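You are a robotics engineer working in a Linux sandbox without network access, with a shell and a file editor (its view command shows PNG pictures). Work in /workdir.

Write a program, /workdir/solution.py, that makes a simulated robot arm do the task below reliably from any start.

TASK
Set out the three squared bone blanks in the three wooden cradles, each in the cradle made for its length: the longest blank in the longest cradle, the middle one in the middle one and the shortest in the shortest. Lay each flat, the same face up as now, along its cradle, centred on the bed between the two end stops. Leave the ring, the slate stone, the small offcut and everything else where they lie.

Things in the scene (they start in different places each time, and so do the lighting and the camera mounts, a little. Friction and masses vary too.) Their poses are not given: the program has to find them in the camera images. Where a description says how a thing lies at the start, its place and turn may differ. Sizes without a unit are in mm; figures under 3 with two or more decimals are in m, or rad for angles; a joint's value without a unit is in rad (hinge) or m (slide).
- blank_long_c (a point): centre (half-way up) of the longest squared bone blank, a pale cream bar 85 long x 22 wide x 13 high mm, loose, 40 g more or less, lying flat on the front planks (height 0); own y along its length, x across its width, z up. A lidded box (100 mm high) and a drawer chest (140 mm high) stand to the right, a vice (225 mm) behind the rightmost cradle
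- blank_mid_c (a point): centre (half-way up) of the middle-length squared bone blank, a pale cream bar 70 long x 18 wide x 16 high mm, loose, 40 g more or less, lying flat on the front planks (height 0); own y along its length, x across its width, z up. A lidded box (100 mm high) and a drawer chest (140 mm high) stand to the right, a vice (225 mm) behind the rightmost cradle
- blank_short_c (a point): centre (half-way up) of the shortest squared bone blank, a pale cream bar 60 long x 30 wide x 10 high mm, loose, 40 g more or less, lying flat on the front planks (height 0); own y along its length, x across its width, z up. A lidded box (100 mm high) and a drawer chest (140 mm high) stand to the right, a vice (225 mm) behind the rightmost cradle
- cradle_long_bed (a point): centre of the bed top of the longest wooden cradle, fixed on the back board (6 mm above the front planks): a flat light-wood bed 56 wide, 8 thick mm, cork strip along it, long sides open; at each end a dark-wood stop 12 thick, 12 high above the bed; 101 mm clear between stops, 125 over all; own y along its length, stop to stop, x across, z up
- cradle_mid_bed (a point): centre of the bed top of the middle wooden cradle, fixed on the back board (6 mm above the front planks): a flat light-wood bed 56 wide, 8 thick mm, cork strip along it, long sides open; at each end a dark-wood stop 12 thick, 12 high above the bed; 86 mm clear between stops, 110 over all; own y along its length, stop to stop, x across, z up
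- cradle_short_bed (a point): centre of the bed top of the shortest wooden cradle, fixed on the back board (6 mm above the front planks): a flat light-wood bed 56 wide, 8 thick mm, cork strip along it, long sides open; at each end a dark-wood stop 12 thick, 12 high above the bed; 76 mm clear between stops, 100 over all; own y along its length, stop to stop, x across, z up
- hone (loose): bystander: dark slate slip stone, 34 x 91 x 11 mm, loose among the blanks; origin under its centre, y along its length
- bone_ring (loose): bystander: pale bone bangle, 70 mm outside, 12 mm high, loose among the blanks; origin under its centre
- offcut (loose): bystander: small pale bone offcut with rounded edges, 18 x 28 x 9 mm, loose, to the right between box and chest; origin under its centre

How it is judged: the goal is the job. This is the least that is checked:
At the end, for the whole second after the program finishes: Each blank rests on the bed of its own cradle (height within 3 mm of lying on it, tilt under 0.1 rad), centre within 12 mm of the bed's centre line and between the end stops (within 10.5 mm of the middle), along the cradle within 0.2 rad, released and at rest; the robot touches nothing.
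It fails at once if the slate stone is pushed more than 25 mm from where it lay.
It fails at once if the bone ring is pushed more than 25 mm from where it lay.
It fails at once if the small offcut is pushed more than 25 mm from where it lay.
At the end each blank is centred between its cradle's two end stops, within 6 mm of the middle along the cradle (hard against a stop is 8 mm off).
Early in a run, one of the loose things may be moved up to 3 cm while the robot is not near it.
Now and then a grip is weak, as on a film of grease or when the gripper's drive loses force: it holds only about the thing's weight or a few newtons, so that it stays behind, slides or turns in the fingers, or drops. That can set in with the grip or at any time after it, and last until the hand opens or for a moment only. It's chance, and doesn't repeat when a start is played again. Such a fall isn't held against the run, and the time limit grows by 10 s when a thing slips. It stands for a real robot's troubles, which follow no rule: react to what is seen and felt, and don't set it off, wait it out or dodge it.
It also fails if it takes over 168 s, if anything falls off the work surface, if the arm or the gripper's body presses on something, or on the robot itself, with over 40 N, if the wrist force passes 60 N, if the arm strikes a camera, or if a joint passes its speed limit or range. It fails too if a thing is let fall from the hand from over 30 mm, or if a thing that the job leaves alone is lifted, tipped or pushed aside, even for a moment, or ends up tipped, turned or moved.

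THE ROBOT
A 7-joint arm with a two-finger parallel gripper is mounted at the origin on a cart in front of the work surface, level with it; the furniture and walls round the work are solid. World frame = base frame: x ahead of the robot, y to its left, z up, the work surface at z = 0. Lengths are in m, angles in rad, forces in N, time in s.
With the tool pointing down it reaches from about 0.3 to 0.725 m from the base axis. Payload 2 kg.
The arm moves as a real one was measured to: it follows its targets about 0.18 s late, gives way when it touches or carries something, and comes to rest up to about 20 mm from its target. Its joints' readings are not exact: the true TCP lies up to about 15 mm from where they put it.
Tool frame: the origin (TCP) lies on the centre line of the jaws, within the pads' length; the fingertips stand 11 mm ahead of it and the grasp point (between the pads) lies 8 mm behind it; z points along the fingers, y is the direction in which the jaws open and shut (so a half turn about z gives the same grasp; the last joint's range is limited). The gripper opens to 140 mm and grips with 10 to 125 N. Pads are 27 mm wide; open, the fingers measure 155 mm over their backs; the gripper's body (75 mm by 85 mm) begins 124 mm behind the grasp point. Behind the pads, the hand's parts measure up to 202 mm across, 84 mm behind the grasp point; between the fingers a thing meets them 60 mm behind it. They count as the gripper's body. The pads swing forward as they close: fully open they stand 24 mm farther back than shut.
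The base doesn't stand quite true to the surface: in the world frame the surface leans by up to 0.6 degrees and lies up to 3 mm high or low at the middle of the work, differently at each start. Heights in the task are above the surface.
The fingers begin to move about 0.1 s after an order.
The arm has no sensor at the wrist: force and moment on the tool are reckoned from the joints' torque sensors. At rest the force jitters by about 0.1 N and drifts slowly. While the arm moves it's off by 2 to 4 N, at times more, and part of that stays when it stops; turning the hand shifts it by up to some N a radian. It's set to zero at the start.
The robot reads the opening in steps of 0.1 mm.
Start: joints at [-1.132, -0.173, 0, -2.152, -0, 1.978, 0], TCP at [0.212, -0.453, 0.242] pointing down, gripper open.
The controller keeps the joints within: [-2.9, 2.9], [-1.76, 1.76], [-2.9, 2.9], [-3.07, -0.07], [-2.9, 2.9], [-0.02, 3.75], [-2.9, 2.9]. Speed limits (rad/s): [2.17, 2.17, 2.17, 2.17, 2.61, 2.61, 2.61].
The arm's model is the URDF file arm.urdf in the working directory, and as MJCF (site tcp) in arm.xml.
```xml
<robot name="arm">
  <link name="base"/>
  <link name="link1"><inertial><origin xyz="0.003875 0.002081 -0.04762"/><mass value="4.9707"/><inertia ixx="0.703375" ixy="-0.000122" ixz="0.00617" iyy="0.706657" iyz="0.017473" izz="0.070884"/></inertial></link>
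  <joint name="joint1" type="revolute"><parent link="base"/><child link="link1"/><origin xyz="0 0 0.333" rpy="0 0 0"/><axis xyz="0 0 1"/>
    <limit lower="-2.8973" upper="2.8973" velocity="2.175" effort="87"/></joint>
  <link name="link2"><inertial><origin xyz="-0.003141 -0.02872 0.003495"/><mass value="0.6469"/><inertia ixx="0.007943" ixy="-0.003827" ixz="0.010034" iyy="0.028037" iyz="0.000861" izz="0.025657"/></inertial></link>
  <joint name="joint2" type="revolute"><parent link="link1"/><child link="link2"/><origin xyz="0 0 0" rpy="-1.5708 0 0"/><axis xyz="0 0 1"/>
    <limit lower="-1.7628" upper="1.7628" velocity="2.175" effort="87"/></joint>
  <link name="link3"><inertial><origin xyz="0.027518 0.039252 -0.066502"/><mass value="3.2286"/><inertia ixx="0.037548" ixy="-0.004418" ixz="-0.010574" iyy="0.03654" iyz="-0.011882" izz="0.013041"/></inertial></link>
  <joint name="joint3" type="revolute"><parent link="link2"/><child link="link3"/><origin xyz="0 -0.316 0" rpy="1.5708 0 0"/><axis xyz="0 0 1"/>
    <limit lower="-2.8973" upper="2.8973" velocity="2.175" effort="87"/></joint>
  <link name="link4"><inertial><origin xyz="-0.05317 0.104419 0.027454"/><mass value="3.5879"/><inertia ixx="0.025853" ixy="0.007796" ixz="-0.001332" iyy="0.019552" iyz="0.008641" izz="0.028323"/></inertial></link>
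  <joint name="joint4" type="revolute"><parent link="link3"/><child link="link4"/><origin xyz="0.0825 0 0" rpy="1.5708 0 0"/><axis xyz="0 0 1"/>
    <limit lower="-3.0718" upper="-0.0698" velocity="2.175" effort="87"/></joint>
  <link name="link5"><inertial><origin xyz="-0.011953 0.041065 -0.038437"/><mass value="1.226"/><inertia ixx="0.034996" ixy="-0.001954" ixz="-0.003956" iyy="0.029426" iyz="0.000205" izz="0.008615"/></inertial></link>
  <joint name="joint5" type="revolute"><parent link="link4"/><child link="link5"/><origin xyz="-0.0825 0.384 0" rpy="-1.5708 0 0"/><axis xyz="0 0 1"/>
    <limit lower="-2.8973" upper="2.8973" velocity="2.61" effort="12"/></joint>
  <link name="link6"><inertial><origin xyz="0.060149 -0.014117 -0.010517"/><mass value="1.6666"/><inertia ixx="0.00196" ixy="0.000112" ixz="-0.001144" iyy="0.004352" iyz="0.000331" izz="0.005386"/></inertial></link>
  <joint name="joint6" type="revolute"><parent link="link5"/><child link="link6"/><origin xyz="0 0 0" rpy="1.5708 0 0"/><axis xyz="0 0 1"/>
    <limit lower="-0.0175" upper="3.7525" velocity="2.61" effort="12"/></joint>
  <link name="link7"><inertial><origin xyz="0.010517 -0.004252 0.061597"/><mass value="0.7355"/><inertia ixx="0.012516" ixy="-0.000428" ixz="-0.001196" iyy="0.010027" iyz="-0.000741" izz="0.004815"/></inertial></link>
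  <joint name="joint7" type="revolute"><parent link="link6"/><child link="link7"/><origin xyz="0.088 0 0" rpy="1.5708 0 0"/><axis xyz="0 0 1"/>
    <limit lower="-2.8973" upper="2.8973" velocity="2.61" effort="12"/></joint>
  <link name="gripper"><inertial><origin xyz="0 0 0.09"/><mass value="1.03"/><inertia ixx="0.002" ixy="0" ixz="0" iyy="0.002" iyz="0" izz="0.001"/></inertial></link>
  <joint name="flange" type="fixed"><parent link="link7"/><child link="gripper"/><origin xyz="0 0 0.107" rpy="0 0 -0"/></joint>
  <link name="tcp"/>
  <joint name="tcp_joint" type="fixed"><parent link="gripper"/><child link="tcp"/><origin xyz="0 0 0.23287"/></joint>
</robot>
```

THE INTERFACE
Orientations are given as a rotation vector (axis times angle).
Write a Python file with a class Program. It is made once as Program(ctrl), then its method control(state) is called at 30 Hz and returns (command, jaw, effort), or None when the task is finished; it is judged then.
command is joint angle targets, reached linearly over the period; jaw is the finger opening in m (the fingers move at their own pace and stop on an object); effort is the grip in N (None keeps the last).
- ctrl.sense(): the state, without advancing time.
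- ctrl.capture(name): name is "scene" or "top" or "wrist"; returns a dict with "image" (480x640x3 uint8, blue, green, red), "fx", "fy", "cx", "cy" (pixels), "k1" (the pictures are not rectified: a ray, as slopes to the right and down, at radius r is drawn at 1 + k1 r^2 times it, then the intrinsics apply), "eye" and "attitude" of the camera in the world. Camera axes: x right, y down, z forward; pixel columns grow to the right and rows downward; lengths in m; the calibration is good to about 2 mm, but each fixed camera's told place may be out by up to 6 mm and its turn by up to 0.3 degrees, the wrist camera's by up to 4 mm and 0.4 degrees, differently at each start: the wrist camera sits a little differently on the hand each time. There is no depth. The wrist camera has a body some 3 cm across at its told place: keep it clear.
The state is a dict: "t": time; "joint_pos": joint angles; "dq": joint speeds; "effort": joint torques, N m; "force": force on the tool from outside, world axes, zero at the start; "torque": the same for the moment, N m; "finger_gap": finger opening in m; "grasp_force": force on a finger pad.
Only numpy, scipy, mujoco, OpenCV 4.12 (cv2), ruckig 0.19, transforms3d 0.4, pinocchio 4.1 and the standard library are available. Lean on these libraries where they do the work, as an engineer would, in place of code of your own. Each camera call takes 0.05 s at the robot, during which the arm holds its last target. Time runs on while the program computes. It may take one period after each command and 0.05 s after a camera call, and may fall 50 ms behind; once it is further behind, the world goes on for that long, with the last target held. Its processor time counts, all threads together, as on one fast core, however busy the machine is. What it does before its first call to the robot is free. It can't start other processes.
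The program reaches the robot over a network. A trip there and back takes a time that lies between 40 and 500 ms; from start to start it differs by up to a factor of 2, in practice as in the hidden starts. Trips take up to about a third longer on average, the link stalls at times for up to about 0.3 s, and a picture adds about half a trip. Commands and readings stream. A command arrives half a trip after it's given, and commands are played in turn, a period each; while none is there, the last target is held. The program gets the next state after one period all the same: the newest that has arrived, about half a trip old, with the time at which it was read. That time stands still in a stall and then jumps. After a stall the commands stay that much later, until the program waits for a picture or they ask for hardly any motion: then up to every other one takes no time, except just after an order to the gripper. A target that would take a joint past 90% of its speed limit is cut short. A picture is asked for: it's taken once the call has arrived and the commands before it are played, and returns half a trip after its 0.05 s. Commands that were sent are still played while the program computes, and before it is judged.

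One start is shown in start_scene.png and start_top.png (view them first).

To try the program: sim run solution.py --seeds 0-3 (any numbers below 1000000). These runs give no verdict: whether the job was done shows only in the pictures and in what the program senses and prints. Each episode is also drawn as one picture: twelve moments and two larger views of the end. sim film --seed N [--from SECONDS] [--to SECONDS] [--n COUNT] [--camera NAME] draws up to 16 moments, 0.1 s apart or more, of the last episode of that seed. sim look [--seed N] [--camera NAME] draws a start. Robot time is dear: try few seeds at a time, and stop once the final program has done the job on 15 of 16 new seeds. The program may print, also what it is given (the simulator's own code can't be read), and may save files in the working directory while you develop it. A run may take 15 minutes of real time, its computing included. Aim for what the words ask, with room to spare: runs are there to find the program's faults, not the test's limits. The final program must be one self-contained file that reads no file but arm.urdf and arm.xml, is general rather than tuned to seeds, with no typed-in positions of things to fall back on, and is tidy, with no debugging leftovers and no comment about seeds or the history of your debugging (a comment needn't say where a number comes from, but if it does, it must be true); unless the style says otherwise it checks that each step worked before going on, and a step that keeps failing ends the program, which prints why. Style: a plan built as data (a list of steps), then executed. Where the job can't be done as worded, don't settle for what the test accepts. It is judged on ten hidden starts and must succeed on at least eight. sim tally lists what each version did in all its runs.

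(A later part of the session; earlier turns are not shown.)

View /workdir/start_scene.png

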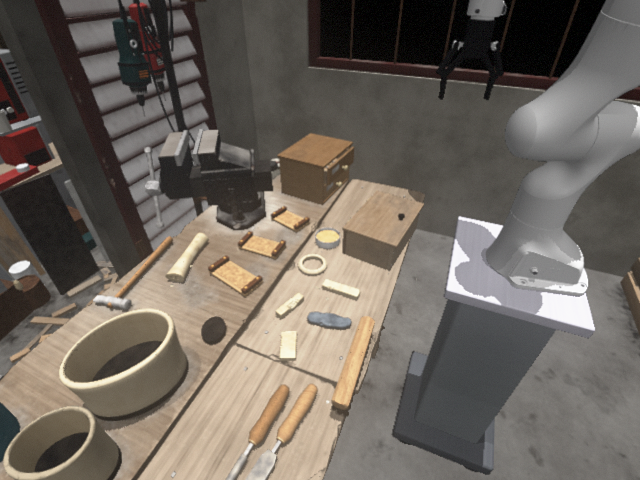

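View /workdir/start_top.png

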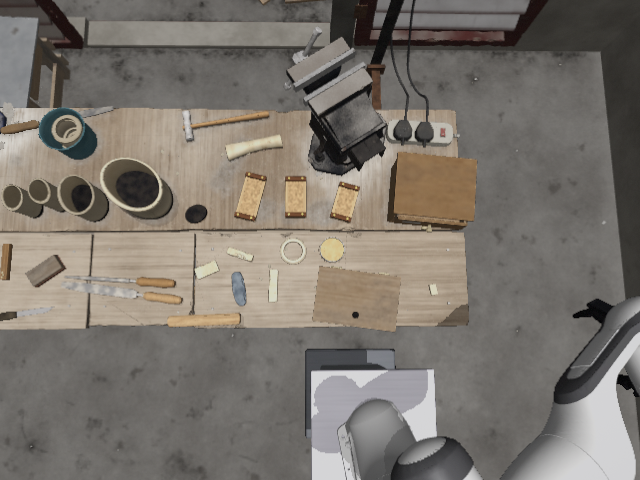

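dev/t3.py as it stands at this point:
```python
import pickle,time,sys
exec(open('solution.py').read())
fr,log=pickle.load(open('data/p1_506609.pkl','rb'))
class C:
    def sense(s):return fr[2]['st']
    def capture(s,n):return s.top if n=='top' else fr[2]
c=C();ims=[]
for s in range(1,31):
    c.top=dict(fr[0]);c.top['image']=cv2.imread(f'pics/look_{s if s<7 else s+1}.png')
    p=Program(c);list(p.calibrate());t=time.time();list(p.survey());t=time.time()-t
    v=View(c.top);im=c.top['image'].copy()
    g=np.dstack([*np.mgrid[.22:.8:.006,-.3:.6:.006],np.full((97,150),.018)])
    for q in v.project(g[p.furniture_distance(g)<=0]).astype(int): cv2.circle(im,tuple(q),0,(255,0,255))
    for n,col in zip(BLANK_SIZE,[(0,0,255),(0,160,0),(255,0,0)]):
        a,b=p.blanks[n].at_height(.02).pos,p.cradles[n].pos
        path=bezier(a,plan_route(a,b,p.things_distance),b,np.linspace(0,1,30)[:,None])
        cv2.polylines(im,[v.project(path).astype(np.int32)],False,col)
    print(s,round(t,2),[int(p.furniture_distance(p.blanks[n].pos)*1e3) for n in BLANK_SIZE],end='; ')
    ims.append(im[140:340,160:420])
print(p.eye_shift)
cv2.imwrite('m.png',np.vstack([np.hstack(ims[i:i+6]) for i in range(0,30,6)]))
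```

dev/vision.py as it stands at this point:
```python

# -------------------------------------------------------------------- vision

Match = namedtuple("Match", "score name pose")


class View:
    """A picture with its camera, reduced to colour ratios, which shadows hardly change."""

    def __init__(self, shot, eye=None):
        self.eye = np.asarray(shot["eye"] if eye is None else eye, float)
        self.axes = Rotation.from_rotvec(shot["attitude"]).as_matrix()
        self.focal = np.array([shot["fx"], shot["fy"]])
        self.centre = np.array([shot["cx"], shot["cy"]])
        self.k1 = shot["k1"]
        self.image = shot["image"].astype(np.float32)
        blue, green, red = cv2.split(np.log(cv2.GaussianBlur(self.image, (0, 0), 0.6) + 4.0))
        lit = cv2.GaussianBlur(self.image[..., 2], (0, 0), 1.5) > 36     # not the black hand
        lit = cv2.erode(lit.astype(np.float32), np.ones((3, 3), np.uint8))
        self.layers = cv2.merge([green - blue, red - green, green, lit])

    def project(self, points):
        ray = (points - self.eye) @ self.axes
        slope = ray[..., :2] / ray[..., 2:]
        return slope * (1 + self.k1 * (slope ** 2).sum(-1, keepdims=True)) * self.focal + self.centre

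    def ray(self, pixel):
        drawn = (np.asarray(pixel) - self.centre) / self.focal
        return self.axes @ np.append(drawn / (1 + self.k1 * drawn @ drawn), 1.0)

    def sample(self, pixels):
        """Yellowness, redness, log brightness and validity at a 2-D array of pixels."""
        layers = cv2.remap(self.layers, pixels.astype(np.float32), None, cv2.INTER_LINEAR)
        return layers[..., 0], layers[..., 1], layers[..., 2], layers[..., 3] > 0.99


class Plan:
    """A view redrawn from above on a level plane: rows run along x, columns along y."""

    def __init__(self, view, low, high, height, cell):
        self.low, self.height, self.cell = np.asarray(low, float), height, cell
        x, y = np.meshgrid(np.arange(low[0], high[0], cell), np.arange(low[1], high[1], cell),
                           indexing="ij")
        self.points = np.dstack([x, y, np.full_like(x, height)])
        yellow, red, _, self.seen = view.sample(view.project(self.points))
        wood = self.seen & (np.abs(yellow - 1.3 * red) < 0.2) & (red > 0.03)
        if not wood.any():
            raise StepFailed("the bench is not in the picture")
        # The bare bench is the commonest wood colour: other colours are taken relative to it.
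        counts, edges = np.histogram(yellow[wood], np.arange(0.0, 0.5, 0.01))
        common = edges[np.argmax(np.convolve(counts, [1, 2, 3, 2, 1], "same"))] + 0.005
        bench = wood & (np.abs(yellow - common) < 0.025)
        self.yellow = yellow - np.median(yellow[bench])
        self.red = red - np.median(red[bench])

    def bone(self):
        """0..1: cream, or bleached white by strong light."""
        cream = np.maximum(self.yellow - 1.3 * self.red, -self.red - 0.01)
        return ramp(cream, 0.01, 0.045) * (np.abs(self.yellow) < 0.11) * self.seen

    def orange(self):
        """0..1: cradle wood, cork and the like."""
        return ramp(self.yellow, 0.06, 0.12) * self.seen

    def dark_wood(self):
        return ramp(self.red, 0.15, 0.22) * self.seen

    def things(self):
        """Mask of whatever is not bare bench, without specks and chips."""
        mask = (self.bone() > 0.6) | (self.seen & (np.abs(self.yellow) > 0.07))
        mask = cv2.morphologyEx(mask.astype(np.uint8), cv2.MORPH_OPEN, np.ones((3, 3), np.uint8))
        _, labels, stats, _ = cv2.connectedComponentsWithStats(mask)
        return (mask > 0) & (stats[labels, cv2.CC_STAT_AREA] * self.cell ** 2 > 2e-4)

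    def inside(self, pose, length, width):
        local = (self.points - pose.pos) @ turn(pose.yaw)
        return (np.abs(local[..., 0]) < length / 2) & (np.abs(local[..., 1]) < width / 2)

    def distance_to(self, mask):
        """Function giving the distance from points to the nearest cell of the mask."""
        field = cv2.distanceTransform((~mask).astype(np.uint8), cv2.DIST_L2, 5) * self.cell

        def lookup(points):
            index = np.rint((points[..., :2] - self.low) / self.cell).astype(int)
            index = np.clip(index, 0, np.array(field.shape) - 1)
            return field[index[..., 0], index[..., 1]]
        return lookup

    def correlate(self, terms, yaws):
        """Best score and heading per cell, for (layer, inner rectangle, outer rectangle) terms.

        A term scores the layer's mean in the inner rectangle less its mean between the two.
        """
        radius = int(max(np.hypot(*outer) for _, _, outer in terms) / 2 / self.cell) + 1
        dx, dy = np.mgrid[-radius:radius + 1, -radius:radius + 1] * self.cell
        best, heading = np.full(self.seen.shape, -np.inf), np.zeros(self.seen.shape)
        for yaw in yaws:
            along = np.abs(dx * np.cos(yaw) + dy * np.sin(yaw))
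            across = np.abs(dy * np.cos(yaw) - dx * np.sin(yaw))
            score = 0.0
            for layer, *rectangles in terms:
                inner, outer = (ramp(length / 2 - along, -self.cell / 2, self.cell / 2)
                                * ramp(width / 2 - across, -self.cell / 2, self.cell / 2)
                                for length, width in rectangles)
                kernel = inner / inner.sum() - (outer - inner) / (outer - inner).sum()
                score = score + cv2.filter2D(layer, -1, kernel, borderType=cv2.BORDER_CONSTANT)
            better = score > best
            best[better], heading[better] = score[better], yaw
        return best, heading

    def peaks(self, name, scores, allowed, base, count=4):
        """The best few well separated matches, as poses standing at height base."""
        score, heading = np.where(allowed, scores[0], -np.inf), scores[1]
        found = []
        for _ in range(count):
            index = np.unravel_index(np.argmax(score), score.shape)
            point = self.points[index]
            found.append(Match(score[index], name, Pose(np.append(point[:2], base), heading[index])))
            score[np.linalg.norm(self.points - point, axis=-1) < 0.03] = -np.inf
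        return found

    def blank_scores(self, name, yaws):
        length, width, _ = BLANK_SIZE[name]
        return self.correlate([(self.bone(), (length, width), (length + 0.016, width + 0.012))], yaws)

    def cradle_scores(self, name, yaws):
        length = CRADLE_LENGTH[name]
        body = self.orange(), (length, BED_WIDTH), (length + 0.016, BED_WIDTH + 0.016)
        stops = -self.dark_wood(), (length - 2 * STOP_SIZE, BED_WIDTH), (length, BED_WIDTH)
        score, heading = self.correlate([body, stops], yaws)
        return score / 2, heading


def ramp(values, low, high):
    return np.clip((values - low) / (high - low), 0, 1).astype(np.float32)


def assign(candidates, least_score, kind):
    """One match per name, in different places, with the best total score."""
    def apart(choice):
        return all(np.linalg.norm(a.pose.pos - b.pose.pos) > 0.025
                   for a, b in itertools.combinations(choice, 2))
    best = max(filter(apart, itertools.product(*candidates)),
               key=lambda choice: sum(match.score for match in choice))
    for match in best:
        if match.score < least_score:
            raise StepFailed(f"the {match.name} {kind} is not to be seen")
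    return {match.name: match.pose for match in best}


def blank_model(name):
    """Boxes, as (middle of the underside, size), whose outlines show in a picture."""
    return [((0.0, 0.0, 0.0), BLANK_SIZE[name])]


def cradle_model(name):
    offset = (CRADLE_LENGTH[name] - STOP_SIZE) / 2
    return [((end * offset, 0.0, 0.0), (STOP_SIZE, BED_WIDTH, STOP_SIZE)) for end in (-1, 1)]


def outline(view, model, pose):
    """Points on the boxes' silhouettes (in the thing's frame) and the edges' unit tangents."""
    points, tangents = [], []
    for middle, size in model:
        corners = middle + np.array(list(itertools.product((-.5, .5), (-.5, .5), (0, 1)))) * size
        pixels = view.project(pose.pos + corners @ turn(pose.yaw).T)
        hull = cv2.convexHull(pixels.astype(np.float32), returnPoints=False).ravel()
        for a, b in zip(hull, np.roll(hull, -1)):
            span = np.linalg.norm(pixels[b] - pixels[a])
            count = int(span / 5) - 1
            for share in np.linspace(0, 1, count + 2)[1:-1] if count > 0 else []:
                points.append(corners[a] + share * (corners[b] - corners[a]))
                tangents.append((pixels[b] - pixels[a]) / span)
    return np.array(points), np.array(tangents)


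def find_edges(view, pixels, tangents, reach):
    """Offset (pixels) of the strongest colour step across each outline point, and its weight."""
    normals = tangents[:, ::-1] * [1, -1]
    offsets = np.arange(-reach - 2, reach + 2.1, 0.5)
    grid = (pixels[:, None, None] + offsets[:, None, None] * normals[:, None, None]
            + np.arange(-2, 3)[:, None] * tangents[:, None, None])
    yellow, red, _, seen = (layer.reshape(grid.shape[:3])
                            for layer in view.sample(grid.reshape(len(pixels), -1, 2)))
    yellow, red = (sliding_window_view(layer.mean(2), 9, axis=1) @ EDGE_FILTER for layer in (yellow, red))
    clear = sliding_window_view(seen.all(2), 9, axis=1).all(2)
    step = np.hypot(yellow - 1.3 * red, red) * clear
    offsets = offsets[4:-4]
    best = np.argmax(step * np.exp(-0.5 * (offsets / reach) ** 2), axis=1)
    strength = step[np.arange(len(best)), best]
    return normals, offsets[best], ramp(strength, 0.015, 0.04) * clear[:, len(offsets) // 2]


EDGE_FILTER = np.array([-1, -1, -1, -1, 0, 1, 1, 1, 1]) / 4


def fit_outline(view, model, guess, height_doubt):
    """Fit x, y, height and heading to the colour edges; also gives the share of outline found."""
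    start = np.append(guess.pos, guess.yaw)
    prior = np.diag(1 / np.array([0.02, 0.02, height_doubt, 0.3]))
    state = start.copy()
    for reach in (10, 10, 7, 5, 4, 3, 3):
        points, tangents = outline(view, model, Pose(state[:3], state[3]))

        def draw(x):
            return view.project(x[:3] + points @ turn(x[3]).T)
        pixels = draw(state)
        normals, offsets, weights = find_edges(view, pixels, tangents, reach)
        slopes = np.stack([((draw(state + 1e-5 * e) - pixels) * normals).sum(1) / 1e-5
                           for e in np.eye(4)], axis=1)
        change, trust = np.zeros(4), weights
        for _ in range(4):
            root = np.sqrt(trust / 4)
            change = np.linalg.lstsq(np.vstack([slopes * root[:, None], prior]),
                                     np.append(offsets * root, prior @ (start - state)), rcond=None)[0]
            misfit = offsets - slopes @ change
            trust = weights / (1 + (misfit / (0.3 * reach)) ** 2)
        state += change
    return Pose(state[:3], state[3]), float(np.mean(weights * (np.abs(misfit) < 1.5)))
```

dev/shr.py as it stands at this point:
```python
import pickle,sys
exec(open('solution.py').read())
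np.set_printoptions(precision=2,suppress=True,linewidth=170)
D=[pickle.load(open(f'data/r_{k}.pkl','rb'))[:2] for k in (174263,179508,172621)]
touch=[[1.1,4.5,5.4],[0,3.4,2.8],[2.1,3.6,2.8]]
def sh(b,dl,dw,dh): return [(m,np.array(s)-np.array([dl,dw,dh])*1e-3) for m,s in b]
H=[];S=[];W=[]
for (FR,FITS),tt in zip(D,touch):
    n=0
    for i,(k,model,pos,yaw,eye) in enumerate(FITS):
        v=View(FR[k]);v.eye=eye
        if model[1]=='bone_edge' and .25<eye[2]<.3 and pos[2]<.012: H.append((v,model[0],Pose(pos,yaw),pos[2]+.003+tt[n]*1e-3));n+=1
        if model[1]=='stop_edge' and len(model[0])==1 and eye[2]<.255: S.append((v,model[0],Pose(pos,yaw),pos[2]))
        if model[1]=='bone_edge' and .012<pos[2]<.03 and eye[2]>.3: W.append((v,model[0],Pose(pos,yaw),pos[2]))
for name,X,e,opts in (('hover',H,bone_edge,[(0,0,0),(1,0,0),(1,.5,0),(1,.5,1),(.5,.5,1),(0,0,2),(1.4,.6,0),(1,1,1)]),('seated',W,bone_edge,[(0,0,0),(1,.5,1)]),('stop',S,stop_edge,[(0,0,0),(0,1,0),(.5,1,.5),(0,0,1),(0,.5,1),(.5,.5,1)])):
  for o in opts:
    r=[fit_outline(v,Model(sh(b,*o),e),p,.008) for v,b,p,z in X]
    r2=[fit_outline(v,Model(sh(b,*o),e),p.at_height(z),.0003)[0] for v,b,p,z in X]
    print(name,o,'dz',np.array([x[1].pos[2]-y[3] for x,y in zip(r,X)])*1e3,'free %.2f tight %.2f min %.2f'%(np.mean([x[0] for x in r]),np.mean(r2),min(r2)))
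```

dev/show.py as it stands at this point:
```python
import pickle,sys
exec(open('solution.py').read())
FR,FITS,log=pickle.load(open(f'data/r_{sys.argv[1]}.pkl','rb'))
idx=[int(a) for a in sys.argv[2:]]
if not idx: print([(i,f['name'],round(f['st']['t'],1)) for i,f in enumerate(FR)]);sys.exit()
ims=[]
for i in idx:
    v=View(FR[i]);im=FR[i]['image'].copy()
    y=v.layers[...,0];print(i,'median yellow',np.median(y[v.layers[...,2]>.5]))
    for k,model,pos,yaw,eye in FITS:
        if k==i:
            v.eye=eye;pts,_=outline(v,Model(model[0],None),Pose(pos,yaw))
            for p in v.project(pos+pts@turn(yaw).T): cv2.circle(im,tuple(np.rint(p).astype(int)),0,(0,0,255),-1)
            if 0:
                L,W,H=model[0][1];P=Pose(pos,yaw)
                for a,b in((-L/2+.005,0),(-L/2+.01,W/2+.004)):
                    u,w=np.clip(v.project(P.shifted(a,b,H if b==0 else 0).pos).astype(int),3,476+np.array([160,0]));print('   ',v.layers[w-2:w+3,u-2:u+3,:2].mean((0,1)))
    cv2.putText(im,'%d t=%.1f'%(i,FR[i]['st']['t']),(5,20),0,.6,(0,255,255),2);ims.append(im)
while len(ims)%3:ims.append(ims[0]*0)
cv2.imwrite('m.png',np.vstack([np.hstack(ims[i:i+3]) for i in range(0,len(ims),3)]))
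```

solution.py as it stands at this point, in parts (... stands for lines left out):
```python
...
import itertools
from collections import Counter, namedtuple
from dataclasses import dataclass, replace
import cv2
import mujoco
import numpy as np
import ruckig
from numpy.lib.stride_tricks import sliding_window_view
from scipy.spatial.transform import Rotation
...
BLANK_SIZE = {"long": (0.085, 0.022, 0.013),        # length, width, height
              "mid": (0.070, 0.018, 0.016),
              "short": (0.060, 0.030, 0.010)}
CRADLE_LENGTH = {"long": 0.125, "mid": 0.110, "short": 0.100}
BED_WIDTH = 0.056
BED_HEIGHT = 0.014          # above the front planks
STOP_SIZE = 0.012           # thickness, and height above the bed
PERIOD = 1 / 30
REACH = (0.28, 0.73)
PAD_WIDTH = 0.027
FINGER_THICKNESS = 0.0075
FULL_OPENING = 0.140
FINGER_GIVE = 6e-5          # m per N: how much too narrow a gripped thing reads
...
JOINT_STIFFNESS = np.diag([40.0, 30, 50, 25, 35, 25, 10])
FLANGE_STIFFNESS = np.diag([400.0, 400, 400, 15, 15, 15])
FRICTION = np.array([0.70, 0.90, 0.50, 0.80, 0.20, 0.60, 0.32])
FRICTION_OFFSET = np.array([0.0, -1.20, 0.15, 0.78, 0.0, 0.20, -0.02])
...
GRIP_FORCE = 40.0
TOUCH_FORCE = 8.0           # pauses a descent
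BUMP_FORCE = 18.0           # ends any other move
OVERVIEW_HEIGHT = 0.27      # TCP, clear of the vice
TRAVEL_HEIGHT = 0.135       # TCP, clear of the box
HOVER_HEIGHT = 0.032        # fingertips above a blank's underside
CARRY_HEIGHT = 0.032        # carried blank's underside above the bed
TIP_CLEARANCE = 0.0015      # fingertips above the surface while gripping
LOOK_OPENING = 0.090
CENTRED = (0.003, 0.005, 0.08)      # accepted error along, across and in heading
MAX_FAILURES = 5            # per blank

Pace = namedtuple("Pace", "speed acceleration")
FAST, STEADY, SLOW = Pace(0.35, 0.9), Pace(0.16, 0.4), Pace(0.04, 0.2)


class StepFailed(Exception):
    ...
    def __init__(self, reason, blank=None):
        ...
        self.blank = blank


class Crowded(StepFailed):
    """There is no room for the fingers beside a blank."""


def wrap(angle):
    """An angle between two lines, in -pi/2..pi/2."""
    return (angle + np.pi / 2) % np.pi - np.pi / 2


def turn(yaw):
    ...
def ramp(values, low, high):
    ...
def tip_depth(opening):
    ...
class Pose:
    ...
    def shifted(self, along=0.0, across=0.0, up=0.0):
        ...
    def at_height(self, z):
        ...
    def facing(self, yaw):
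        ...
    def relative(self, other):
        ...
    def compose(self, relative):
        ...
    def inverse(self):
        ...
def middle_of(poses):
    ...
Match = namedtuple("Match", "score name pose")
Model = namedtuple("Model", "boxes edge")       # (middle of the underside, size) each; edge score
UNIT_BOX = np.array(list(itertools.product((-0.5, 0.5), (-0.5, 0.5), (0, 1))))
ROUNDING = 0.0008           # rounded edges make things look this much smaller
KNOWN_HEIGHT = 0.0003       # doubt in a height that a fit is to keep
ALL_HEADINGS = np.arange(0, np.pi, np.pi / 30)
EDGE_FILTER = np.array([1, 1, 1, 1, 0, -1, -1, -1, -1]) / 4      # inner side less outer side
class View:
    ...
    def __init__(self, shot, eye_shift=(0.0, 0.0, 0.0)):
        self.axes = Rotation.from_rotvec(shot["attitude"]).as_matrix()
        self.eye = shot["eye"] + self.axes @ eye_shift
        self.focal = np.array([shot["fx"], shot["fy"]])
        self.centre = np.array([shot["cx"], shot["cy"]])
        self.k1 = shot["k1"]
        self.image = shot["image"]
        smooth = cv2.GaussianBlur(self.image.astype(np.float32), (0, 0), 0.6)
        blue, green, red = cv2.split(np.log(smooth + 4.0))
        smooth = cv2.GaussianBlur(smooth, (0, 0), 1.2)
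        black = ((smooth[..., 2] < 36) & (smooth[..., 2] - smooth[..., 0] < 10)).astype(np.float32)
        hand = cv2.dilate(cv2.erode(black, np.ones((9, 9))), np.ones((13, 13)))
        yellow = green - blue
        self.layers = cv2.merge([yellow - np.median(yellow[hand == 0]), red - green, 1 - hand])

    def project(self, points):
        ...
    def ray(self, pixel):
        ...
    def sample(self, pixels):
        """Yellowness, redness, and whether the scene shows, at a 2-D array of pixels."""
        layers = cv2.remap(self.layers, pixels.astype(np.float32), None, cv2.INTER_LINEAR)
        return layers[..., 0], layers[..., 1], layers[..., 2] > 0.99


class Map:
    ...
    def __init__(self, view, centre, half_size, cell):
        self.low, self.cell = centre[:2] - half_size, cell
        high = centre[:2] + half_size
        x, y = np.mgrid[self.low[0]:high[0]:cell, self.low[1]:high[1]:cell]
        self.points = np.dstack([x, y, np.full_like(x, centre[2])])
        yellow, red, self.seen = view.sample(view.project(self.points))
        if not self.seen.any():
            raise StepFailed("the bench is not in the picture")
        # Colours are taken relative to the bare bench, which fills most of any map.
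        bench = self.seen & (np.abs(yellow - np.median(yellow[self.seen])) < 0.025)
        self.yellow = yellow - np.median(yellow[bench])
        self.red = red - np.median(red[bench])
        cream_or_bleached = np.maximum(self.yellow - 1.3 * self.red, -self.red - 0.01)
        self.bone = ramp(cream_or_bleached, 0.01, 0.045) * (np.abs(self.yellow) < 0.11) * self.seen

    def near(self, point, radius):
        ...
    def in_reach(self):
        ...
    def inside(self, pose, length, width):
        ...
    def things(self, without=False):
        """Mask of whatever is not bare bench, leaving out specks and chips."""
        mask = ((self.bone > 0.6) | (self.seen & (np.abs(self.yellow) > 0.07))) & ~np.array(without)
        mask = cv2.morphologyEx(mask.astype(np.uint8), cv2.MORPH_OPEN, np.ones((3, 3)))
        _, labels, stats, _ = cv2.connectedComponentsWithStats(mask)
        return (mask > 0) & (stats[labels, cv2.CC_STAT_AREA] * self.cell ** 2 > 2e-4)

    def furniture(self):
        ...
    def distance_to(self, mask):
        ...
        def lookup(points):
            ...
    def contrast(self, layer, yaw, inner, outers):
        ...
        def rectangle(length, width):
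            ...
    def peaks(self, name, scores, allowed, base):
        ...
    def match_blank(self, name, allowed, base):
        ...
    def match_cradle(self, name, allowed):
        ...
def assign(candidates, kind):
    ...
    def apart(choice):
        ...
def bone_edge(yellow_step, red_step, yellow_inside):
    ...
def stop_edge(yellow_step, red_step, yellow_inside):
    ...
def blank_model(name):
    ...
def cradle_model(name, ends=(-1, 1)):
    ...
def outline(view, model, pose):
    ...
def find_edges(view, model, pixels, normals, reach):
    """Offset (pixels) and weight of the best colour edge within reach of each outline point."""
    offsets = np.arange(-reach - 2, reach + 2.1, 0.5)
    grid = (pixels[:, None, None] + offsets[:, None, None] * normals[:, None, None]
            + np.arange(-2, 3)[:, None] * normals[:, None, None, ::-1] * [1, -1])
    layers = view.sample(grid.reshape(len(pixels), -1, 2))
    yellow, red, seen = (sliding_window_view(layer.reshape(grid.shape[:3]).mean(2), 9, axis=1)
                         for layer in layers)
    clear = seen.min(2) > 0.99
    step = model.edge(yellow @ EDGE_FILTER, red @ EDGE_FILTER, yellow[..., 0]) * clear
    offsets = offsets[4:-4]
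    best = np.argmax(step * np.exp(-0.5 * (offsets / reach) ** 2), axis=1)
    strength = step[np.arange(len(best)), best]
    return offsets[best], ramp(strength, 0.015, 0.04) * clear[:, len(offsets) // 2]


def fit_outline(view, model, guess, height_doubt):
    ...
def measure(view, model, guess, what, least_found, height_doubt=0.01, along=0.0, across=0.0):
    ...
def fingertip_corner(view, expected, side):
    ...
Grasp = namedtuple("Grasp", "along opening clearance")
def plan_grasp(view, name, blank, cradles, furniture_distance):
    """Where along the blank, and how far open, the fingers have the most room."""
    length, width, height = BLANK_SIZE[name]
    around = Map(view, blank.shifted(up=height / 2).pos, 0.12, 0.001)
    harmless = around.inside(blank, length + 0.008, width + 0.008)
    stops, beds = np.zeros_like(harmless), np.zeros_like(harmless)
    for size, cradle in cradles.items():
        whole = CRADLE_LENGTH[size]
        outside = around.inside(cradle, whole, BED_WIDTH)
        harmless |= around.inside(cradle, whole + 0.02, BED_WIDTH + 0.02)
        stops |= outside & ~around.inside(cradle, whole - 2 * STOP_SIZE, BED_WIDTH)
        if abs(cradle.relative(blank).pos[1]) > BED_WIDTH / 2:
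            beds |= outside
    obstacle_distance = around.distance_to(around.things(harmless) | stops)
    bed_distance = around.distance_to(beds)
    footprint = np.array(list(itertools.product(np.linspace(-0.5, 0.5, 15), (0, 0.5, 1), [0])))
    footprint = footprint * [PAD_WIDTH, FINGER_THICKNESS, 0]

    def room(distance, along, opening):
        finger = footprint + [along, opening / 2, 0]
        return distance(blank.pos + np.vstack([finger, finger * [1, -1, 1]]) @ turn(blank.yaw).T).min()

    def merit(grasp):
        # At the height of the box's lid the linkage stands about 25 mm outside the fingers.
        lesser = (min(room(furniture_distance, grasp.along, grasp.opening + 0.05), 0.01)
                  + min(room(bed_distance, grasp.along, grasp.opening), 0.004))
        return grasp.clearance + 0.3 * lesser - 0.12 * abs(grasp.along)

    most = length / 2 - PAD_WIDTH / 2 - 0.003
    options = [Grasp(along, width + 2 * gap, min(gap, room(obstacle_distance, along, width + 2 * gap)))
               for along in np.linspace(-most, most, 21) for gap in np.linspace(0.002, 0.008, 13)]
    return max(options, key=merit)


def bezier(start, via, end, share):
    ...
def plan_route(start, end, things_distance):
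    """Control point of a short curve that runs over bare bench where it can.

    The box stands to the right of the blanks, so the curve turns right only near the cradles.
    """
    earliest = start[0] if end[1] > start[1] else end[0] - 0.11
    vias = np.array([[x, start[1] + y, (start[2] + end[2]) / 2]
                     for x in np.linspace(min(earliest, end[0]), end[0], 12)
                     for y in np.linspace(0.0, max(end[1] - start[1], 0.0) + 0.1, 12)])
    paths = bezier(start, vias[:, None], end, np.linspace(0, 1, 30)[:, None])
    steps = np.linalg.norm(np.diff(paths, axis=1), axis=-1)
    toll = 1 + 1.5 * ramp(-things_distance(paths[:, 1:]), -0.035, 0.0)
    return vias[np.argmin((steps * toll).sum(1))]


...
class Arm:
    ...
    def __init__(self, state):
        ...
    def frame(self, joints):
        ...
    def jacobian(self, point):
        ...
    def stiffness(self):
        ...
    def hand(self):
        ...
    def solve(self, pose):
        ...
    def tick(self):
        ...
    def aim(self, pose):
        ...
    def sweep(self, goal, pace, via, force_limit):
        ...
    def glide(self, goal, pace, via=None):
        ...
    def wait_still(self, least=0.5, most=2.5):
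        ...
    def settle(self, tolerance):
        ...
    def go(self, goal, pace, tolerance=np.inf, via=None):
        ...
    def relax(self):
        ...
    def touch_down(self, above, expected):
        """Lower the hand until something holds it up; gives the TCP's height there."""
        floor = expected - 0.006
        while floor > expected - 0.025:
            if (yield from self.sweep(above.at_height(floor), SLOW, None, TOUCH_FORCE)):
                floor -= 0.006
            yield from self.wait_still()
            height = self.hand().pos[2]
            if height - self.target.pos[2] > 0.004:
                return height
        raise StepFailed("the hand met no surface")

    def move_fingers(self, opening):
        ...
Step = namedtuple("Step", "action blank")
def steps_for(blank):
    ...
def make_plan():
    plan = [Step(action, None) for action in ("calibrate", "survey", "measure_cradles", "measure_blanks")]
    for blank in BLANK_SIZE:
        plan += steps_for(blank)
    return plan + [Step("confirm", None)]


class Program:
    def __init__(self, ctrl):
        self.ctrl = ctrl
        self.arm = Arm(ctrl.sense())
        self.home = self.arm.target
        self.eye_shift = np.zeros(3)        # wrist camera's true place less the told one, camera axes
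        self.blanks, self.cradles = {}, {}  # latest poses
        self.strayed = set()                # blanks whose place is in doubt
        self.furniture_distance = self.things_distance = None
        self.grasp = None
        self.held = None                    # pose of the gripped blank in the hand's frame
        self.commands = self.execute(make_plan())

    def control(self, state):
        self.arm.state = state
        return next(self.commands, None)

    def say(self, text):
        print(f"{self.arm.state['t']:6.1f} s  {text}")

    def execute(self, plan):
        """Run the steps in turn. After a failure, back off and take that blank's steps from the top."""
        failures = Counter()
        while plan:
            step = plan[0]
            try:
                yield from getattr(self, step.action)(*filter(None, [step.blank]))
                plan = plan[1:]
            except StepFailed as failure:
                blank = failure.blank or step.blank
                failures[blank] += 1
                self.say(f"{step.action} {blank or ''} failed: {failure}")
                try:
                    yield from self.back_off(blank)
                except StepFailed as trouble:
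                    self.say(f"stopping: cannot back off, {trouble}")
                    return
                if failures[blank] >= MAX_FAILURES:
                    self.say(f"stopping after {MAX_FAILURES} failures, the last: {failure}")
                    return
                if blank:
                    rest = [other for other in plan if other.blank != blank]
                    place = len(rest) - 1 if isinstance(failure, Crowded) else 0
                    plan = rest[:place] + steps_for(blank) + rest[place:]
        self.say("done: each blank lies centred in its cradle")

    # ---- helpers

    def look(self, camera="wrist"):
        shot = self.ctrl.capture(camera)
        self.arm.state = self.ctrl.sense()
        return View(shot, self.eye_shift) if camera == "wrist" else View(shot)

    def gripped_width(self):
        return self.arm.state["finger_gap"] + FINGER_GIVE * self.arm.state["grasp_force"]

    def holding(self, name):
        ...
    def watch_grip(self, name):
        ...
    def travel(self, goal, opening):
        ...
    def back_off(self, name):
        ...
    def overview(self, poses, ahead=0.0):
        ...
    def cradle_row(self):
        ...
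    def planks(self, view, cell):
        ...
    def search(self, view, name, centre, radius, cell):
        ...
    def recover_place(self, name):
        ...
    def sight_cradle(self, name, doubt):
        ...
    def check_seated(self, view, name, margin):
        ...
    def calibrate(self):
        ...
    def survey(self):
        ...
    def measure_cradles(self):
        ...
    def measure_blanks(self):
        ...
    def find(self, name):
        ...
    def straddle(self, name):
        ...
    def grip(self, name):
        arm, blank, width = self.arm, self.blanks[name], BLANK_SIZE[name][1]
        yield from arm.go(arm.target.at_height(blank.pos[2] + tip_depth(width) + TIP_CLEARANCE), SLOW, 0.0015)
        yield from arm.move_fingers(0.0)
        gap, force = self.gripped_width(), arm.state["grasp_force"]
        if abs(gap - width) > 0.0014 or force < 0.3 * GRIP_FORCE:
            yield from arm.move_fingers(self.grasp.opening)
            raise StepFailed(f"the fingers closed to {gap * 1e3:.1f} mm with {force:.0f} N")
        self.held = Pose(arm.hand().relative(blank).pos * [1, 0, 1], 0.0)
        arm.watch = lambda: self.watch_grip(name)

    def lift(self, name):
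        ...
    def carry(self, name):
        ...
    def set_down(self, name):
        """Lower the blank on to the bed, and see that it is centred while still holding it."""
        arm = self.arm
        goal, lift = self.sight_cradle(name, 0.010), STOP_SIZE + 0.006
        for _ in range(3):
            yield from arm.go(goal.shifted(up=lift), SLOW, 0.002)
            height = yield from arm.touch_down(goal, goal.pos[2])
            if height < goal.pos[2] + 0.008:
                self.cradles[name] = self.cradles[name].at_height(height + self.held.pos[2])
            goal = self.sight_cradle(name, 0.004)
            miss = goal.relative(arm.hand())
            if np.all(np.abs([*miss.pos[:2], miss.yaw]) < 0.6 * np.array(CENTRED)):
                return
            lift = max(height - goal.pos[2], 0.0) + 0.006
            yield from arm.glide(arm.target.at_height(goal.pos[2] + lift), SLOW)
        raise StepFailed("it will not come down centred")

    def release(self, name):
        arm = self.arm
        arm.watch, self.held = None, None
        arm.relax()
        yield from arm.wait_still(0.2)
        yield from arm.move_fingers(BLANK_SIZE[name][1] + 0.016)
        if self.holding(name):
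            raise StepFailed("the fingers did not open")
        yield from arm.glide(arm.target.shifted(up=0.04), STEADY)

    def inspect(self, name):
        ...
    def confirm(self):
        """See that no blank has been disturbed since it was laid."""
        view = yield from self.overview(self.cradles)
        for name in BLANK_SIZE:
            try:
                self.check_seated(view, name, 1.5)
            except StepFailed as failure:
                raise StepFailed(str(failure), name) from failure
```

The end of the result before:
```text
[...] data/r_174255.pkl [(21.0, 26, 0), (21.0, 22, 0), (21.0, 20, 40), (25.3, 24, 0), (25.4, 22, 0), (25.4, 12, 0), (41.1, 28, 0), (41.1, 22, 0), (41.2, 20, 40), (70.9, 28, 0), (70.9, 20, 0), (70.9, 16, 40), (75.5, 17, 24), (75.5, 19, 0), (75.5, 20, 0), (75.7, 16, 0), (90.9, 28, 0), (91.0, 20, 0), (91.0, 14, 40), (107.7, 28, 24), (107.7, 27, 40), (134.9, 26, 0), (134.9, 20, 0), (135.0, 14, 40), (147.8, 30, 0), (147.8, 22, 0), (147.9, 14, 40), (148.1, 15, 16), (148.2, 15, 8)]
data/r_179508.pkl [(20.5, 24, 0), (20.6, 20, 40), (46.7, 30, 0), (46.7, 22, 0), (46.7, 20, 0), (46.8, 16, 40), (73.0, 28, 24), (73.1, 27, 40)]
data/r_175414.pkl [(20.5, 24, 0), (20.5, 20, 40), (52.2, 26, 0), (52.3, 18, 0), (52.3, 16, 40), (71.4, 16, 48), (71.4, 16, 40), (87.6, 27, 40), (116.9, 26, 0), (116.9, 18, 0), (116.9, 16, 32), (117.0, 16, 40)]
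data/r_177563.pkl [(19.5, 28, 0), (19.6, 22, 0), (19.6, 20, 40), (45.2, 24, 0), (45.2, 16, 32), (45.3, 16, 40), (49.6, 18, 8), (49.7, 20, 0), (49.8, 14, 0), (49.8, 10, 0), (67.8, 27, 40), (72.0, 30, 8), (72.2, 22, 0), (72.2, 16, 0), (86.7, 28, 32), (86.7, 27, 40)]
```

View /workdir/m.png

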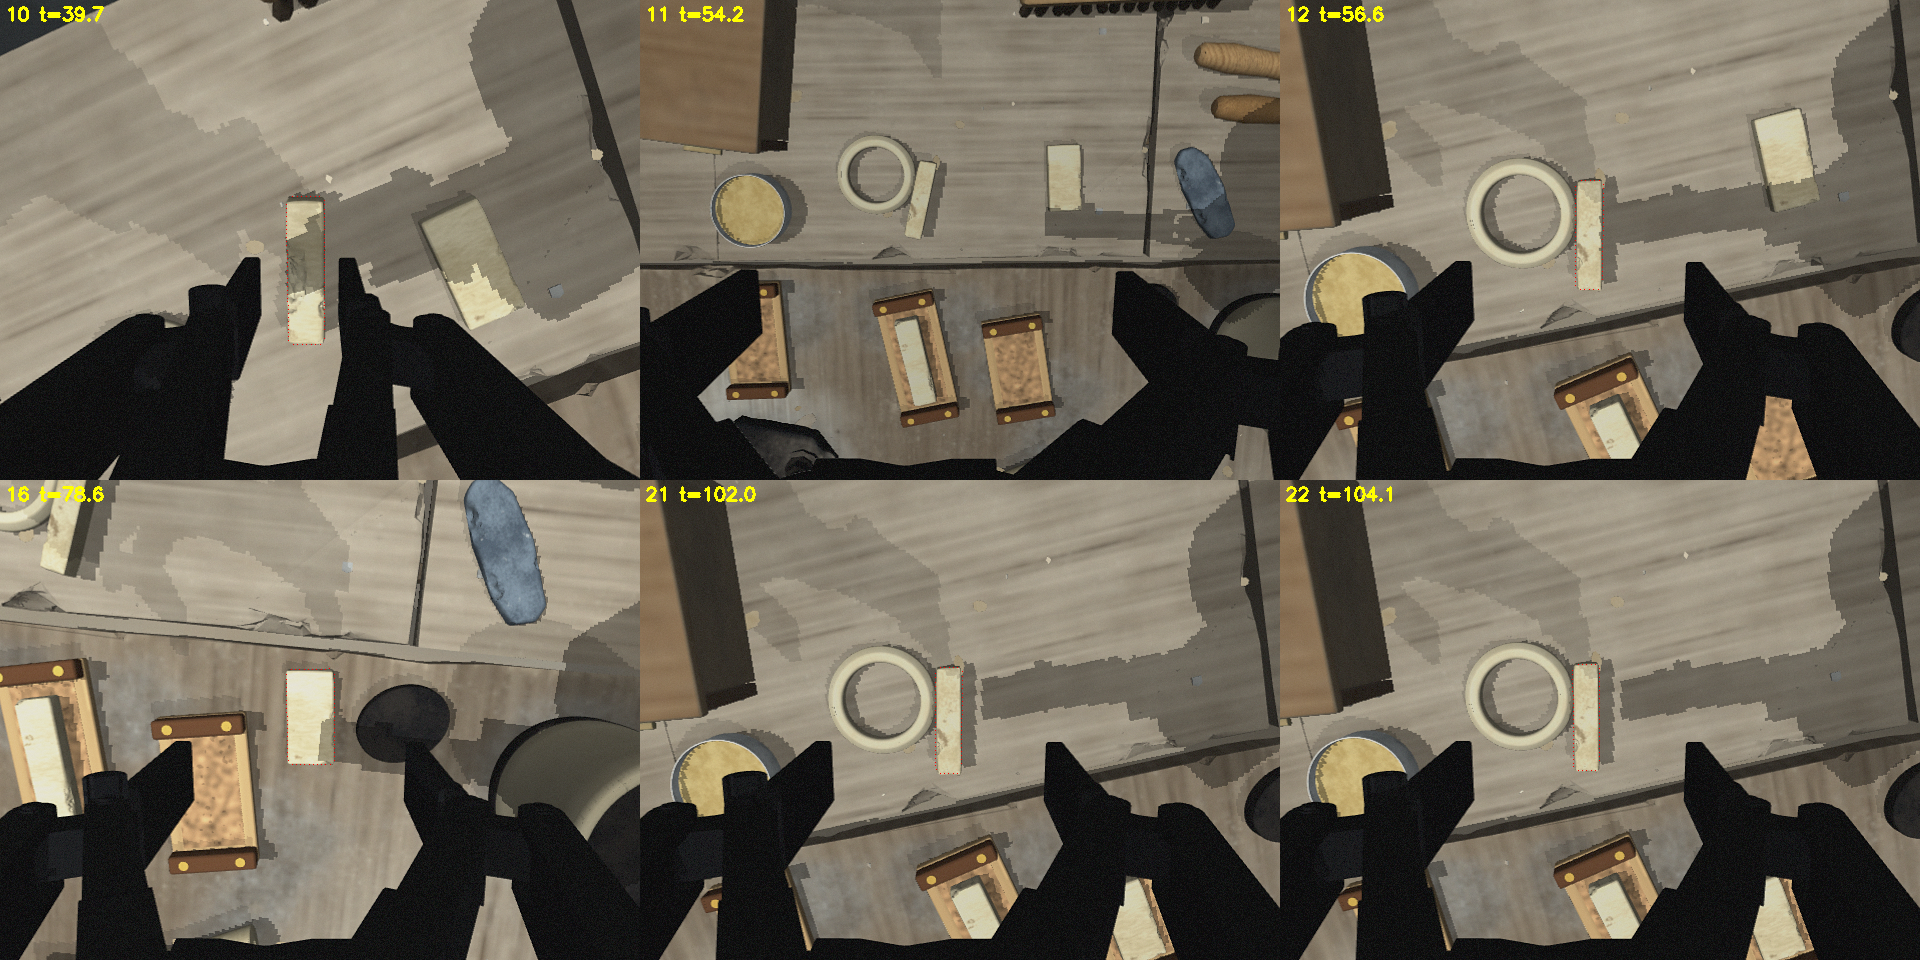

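```bash
cd /workdir; python - <<'E'
exec(open('dev/ed.py').read())
rep("red - green, 1 - hand])","red - green, green, 1 - hand])")
rep('''        """Yellowness, redness, and whether the scene shows, at a 2-D array of pixels."""''','''        """Yellowness, redness, log brightness and whether the scene shows, at a 2-D array of pixels."""''')
rep("return layers[..., 0], layers[..., 1], layers[..., 2] > 0.99","return layers[..., 0], layers[..., 1], layers[..., 2], layers[..., 3] > 0.99")
rep("yellow, red, self.seen = view.sample","yellow, red, light, self.seen = view.sample")
rep("    yellow, red, seen = (sliding_window_view(layer.reshape(grid.shape[:3]).mean(2), 9, axis=1)\n                         for","    yellow, red, _, seen = (sliding_window_view(layer.reshape(grid.shape[:3]).mean(2), 9, axis=1)\n                            for")
rep('''        cream_or_bleached = np.maximum(self.yellow - 1.3 * self.red, -self.red - 0.01)
        self.bone = ramp(cream_or_bleached, 0.01, 0.045) * (np.abs(self.yellow) < 0.11) * self.seen
''','''        cream = self.yellow - 1.3 * self.red
        bleached = (-self.red - 0.01) * (light > np.percentile(light[bench], 90))
        self.bone = ramp(np.maximum(cream, bleached), 0.01, 0.045) * (np.abs(self.yellow) < 0.11) * self.seen
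''')
rep("(np.abs(self.yellow) > 0.07)","(np.abs(self.yellow) > 0.1)")
rep("most = length / 2 - PAD_WIDTH / 2 - 0.003","most = CRADLE_LENGTH[name] / 2 - STOP_SIZE - PAD_WIDTH / 2 - 0.004      # clear of the stops")
rep("toll = 1 + 1.5 * ramp(-things_distance(paths[:, 1:]), -0.035, 0.0)","toll = 1 + 6 * ramp(-things_distance(paths[:, 1:]), -0.035, -0.01)")
rep("floor = expected - 0.006","floor = expected - 0.007")
rep("self.target.pos[2] > 0.004:","self.target.pos[2] > 0.003:")
rep("CENTRED = (0.003, 0.005, 0.08)  ","CENTRED = (0.0035, 0.005, 0.08) ")
rep("self.check_seated(view, name, 1.5)","self.check_seated(view, name, 1.3)")
between("        goal, lift = self.sight_cradle","    def release",'''        goal = aim = self.sight_cradle(name, 0.010)
        lift = STOP_SIZE + 0.006
        for tries_left in (1, 0):
            yield from arm.go(aim.shifted(up=lift), SLOW, 0.002)
            height = yield from arm.touch_down(aim, goal.pos[2])
            if height < goal.pos[2] + 0.008:
                self.cradles[name] = self.cradles[name].at_height(height + self.held.pos[2])
            goal = self.sight_cradle(name, 0.004)
            miss = arm.hand().relative(goal)
            if np.all(np.abs([*miss.pos[:2], miss.yaw]) < np.multiply(CENTRED, 0.6 if tries_left else 1.0)):
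                return
            aim = aim.compose(miss).at_height(goal.pos[2])
            lift = max(height - goal.pos[2], 0.0) + 0.006
            yield from arm.glide(arm.target.at_height(goal.pos[2] + lift), SLOW)
        raise StepFailed("it will not come down centred")

''')
rep('''def wrap(angle)''','''class Rolled(StepFailed):
    """A blank lies on its side, which the downward-pointing hand cannot put right."""


def wrap(angle)''')
rep('''            yield from arm.move_fingers(self.grasp.opening)
''','''            yield from arm.move_fingers(self.grasp.opening)
            if abs(gap - BLANK_SIZE[name][2]) < 0.0008:
                raise Rolled("it has rolled on to its side")
''')
rep('''        failures = Counter()
''','''        failures, rolled = Counter(), []
''')
between("                if blank:\n","    # ---- helpers",'''                if blank:
                    rest = [other for other in plan if other.blank != blank]
                    if isinstance(failure, Rolled):
                        rolled.append(blank)
                        plan = [other for other in rest if other.blank]
                    elif isinstance(failure, Crowded):      # taking the others first may make room
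                        plan = sorted(rest + steps_for(blank), key=lambda other: other.blank is None)
                    else:
                        plan = steps_for(blank) + rest
        if rolled:
            self.say(f"not done: cannot turn the right face up again on: {', '.join(rolled)}")
        else:
            self.say("done: each blank lies centred in its cradle")

''')
save()
E
sed -i 's/v.layers\[...,2\]>.5/v.layers[...,3]>.5/' dev/show.py
cat > dev/t5.py <<'E'
import pickle,sys
exec(open('solution.py').read())
rows=[]
for k,fs in ((174255,(12,15,17,23)),(177563,(4,12,13,16)),(174263,(4,9,14,13)),(179508,(4,9,14,13)),(175414,(4,10,17,23))):
    FR,FITS,log=pickle.load(open(f'data/r_{k}.pkl','rb'));row=[]
    for i in fs:
        f=[x for x in FITS if x[0]==i][-1];v=View(FR[i]);v.eye=f[4]
        m=Map(v,f[2]+[0,0,.007],.11,.001);im=cv2.remap(v.image,v.project(m.points).astype(np.float32),None,1)
        g=np.dstack([m.things()*255,m.bone*255,m.bone*255]).astype(np.uint8)
        row.append(np.hstack([im,g])[:219,:438])
    rows.append(np.hstack(row))
cv2.imwrite('m.png',np.vstack(rows))
E
python dev/t5.py; python dev/t3.py >/dev/null && true
```

```bash
cd /workdir; cp m.png m2.png; python dev/t5.py
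```

View /workdir/m.png

View /workdir/m2.png

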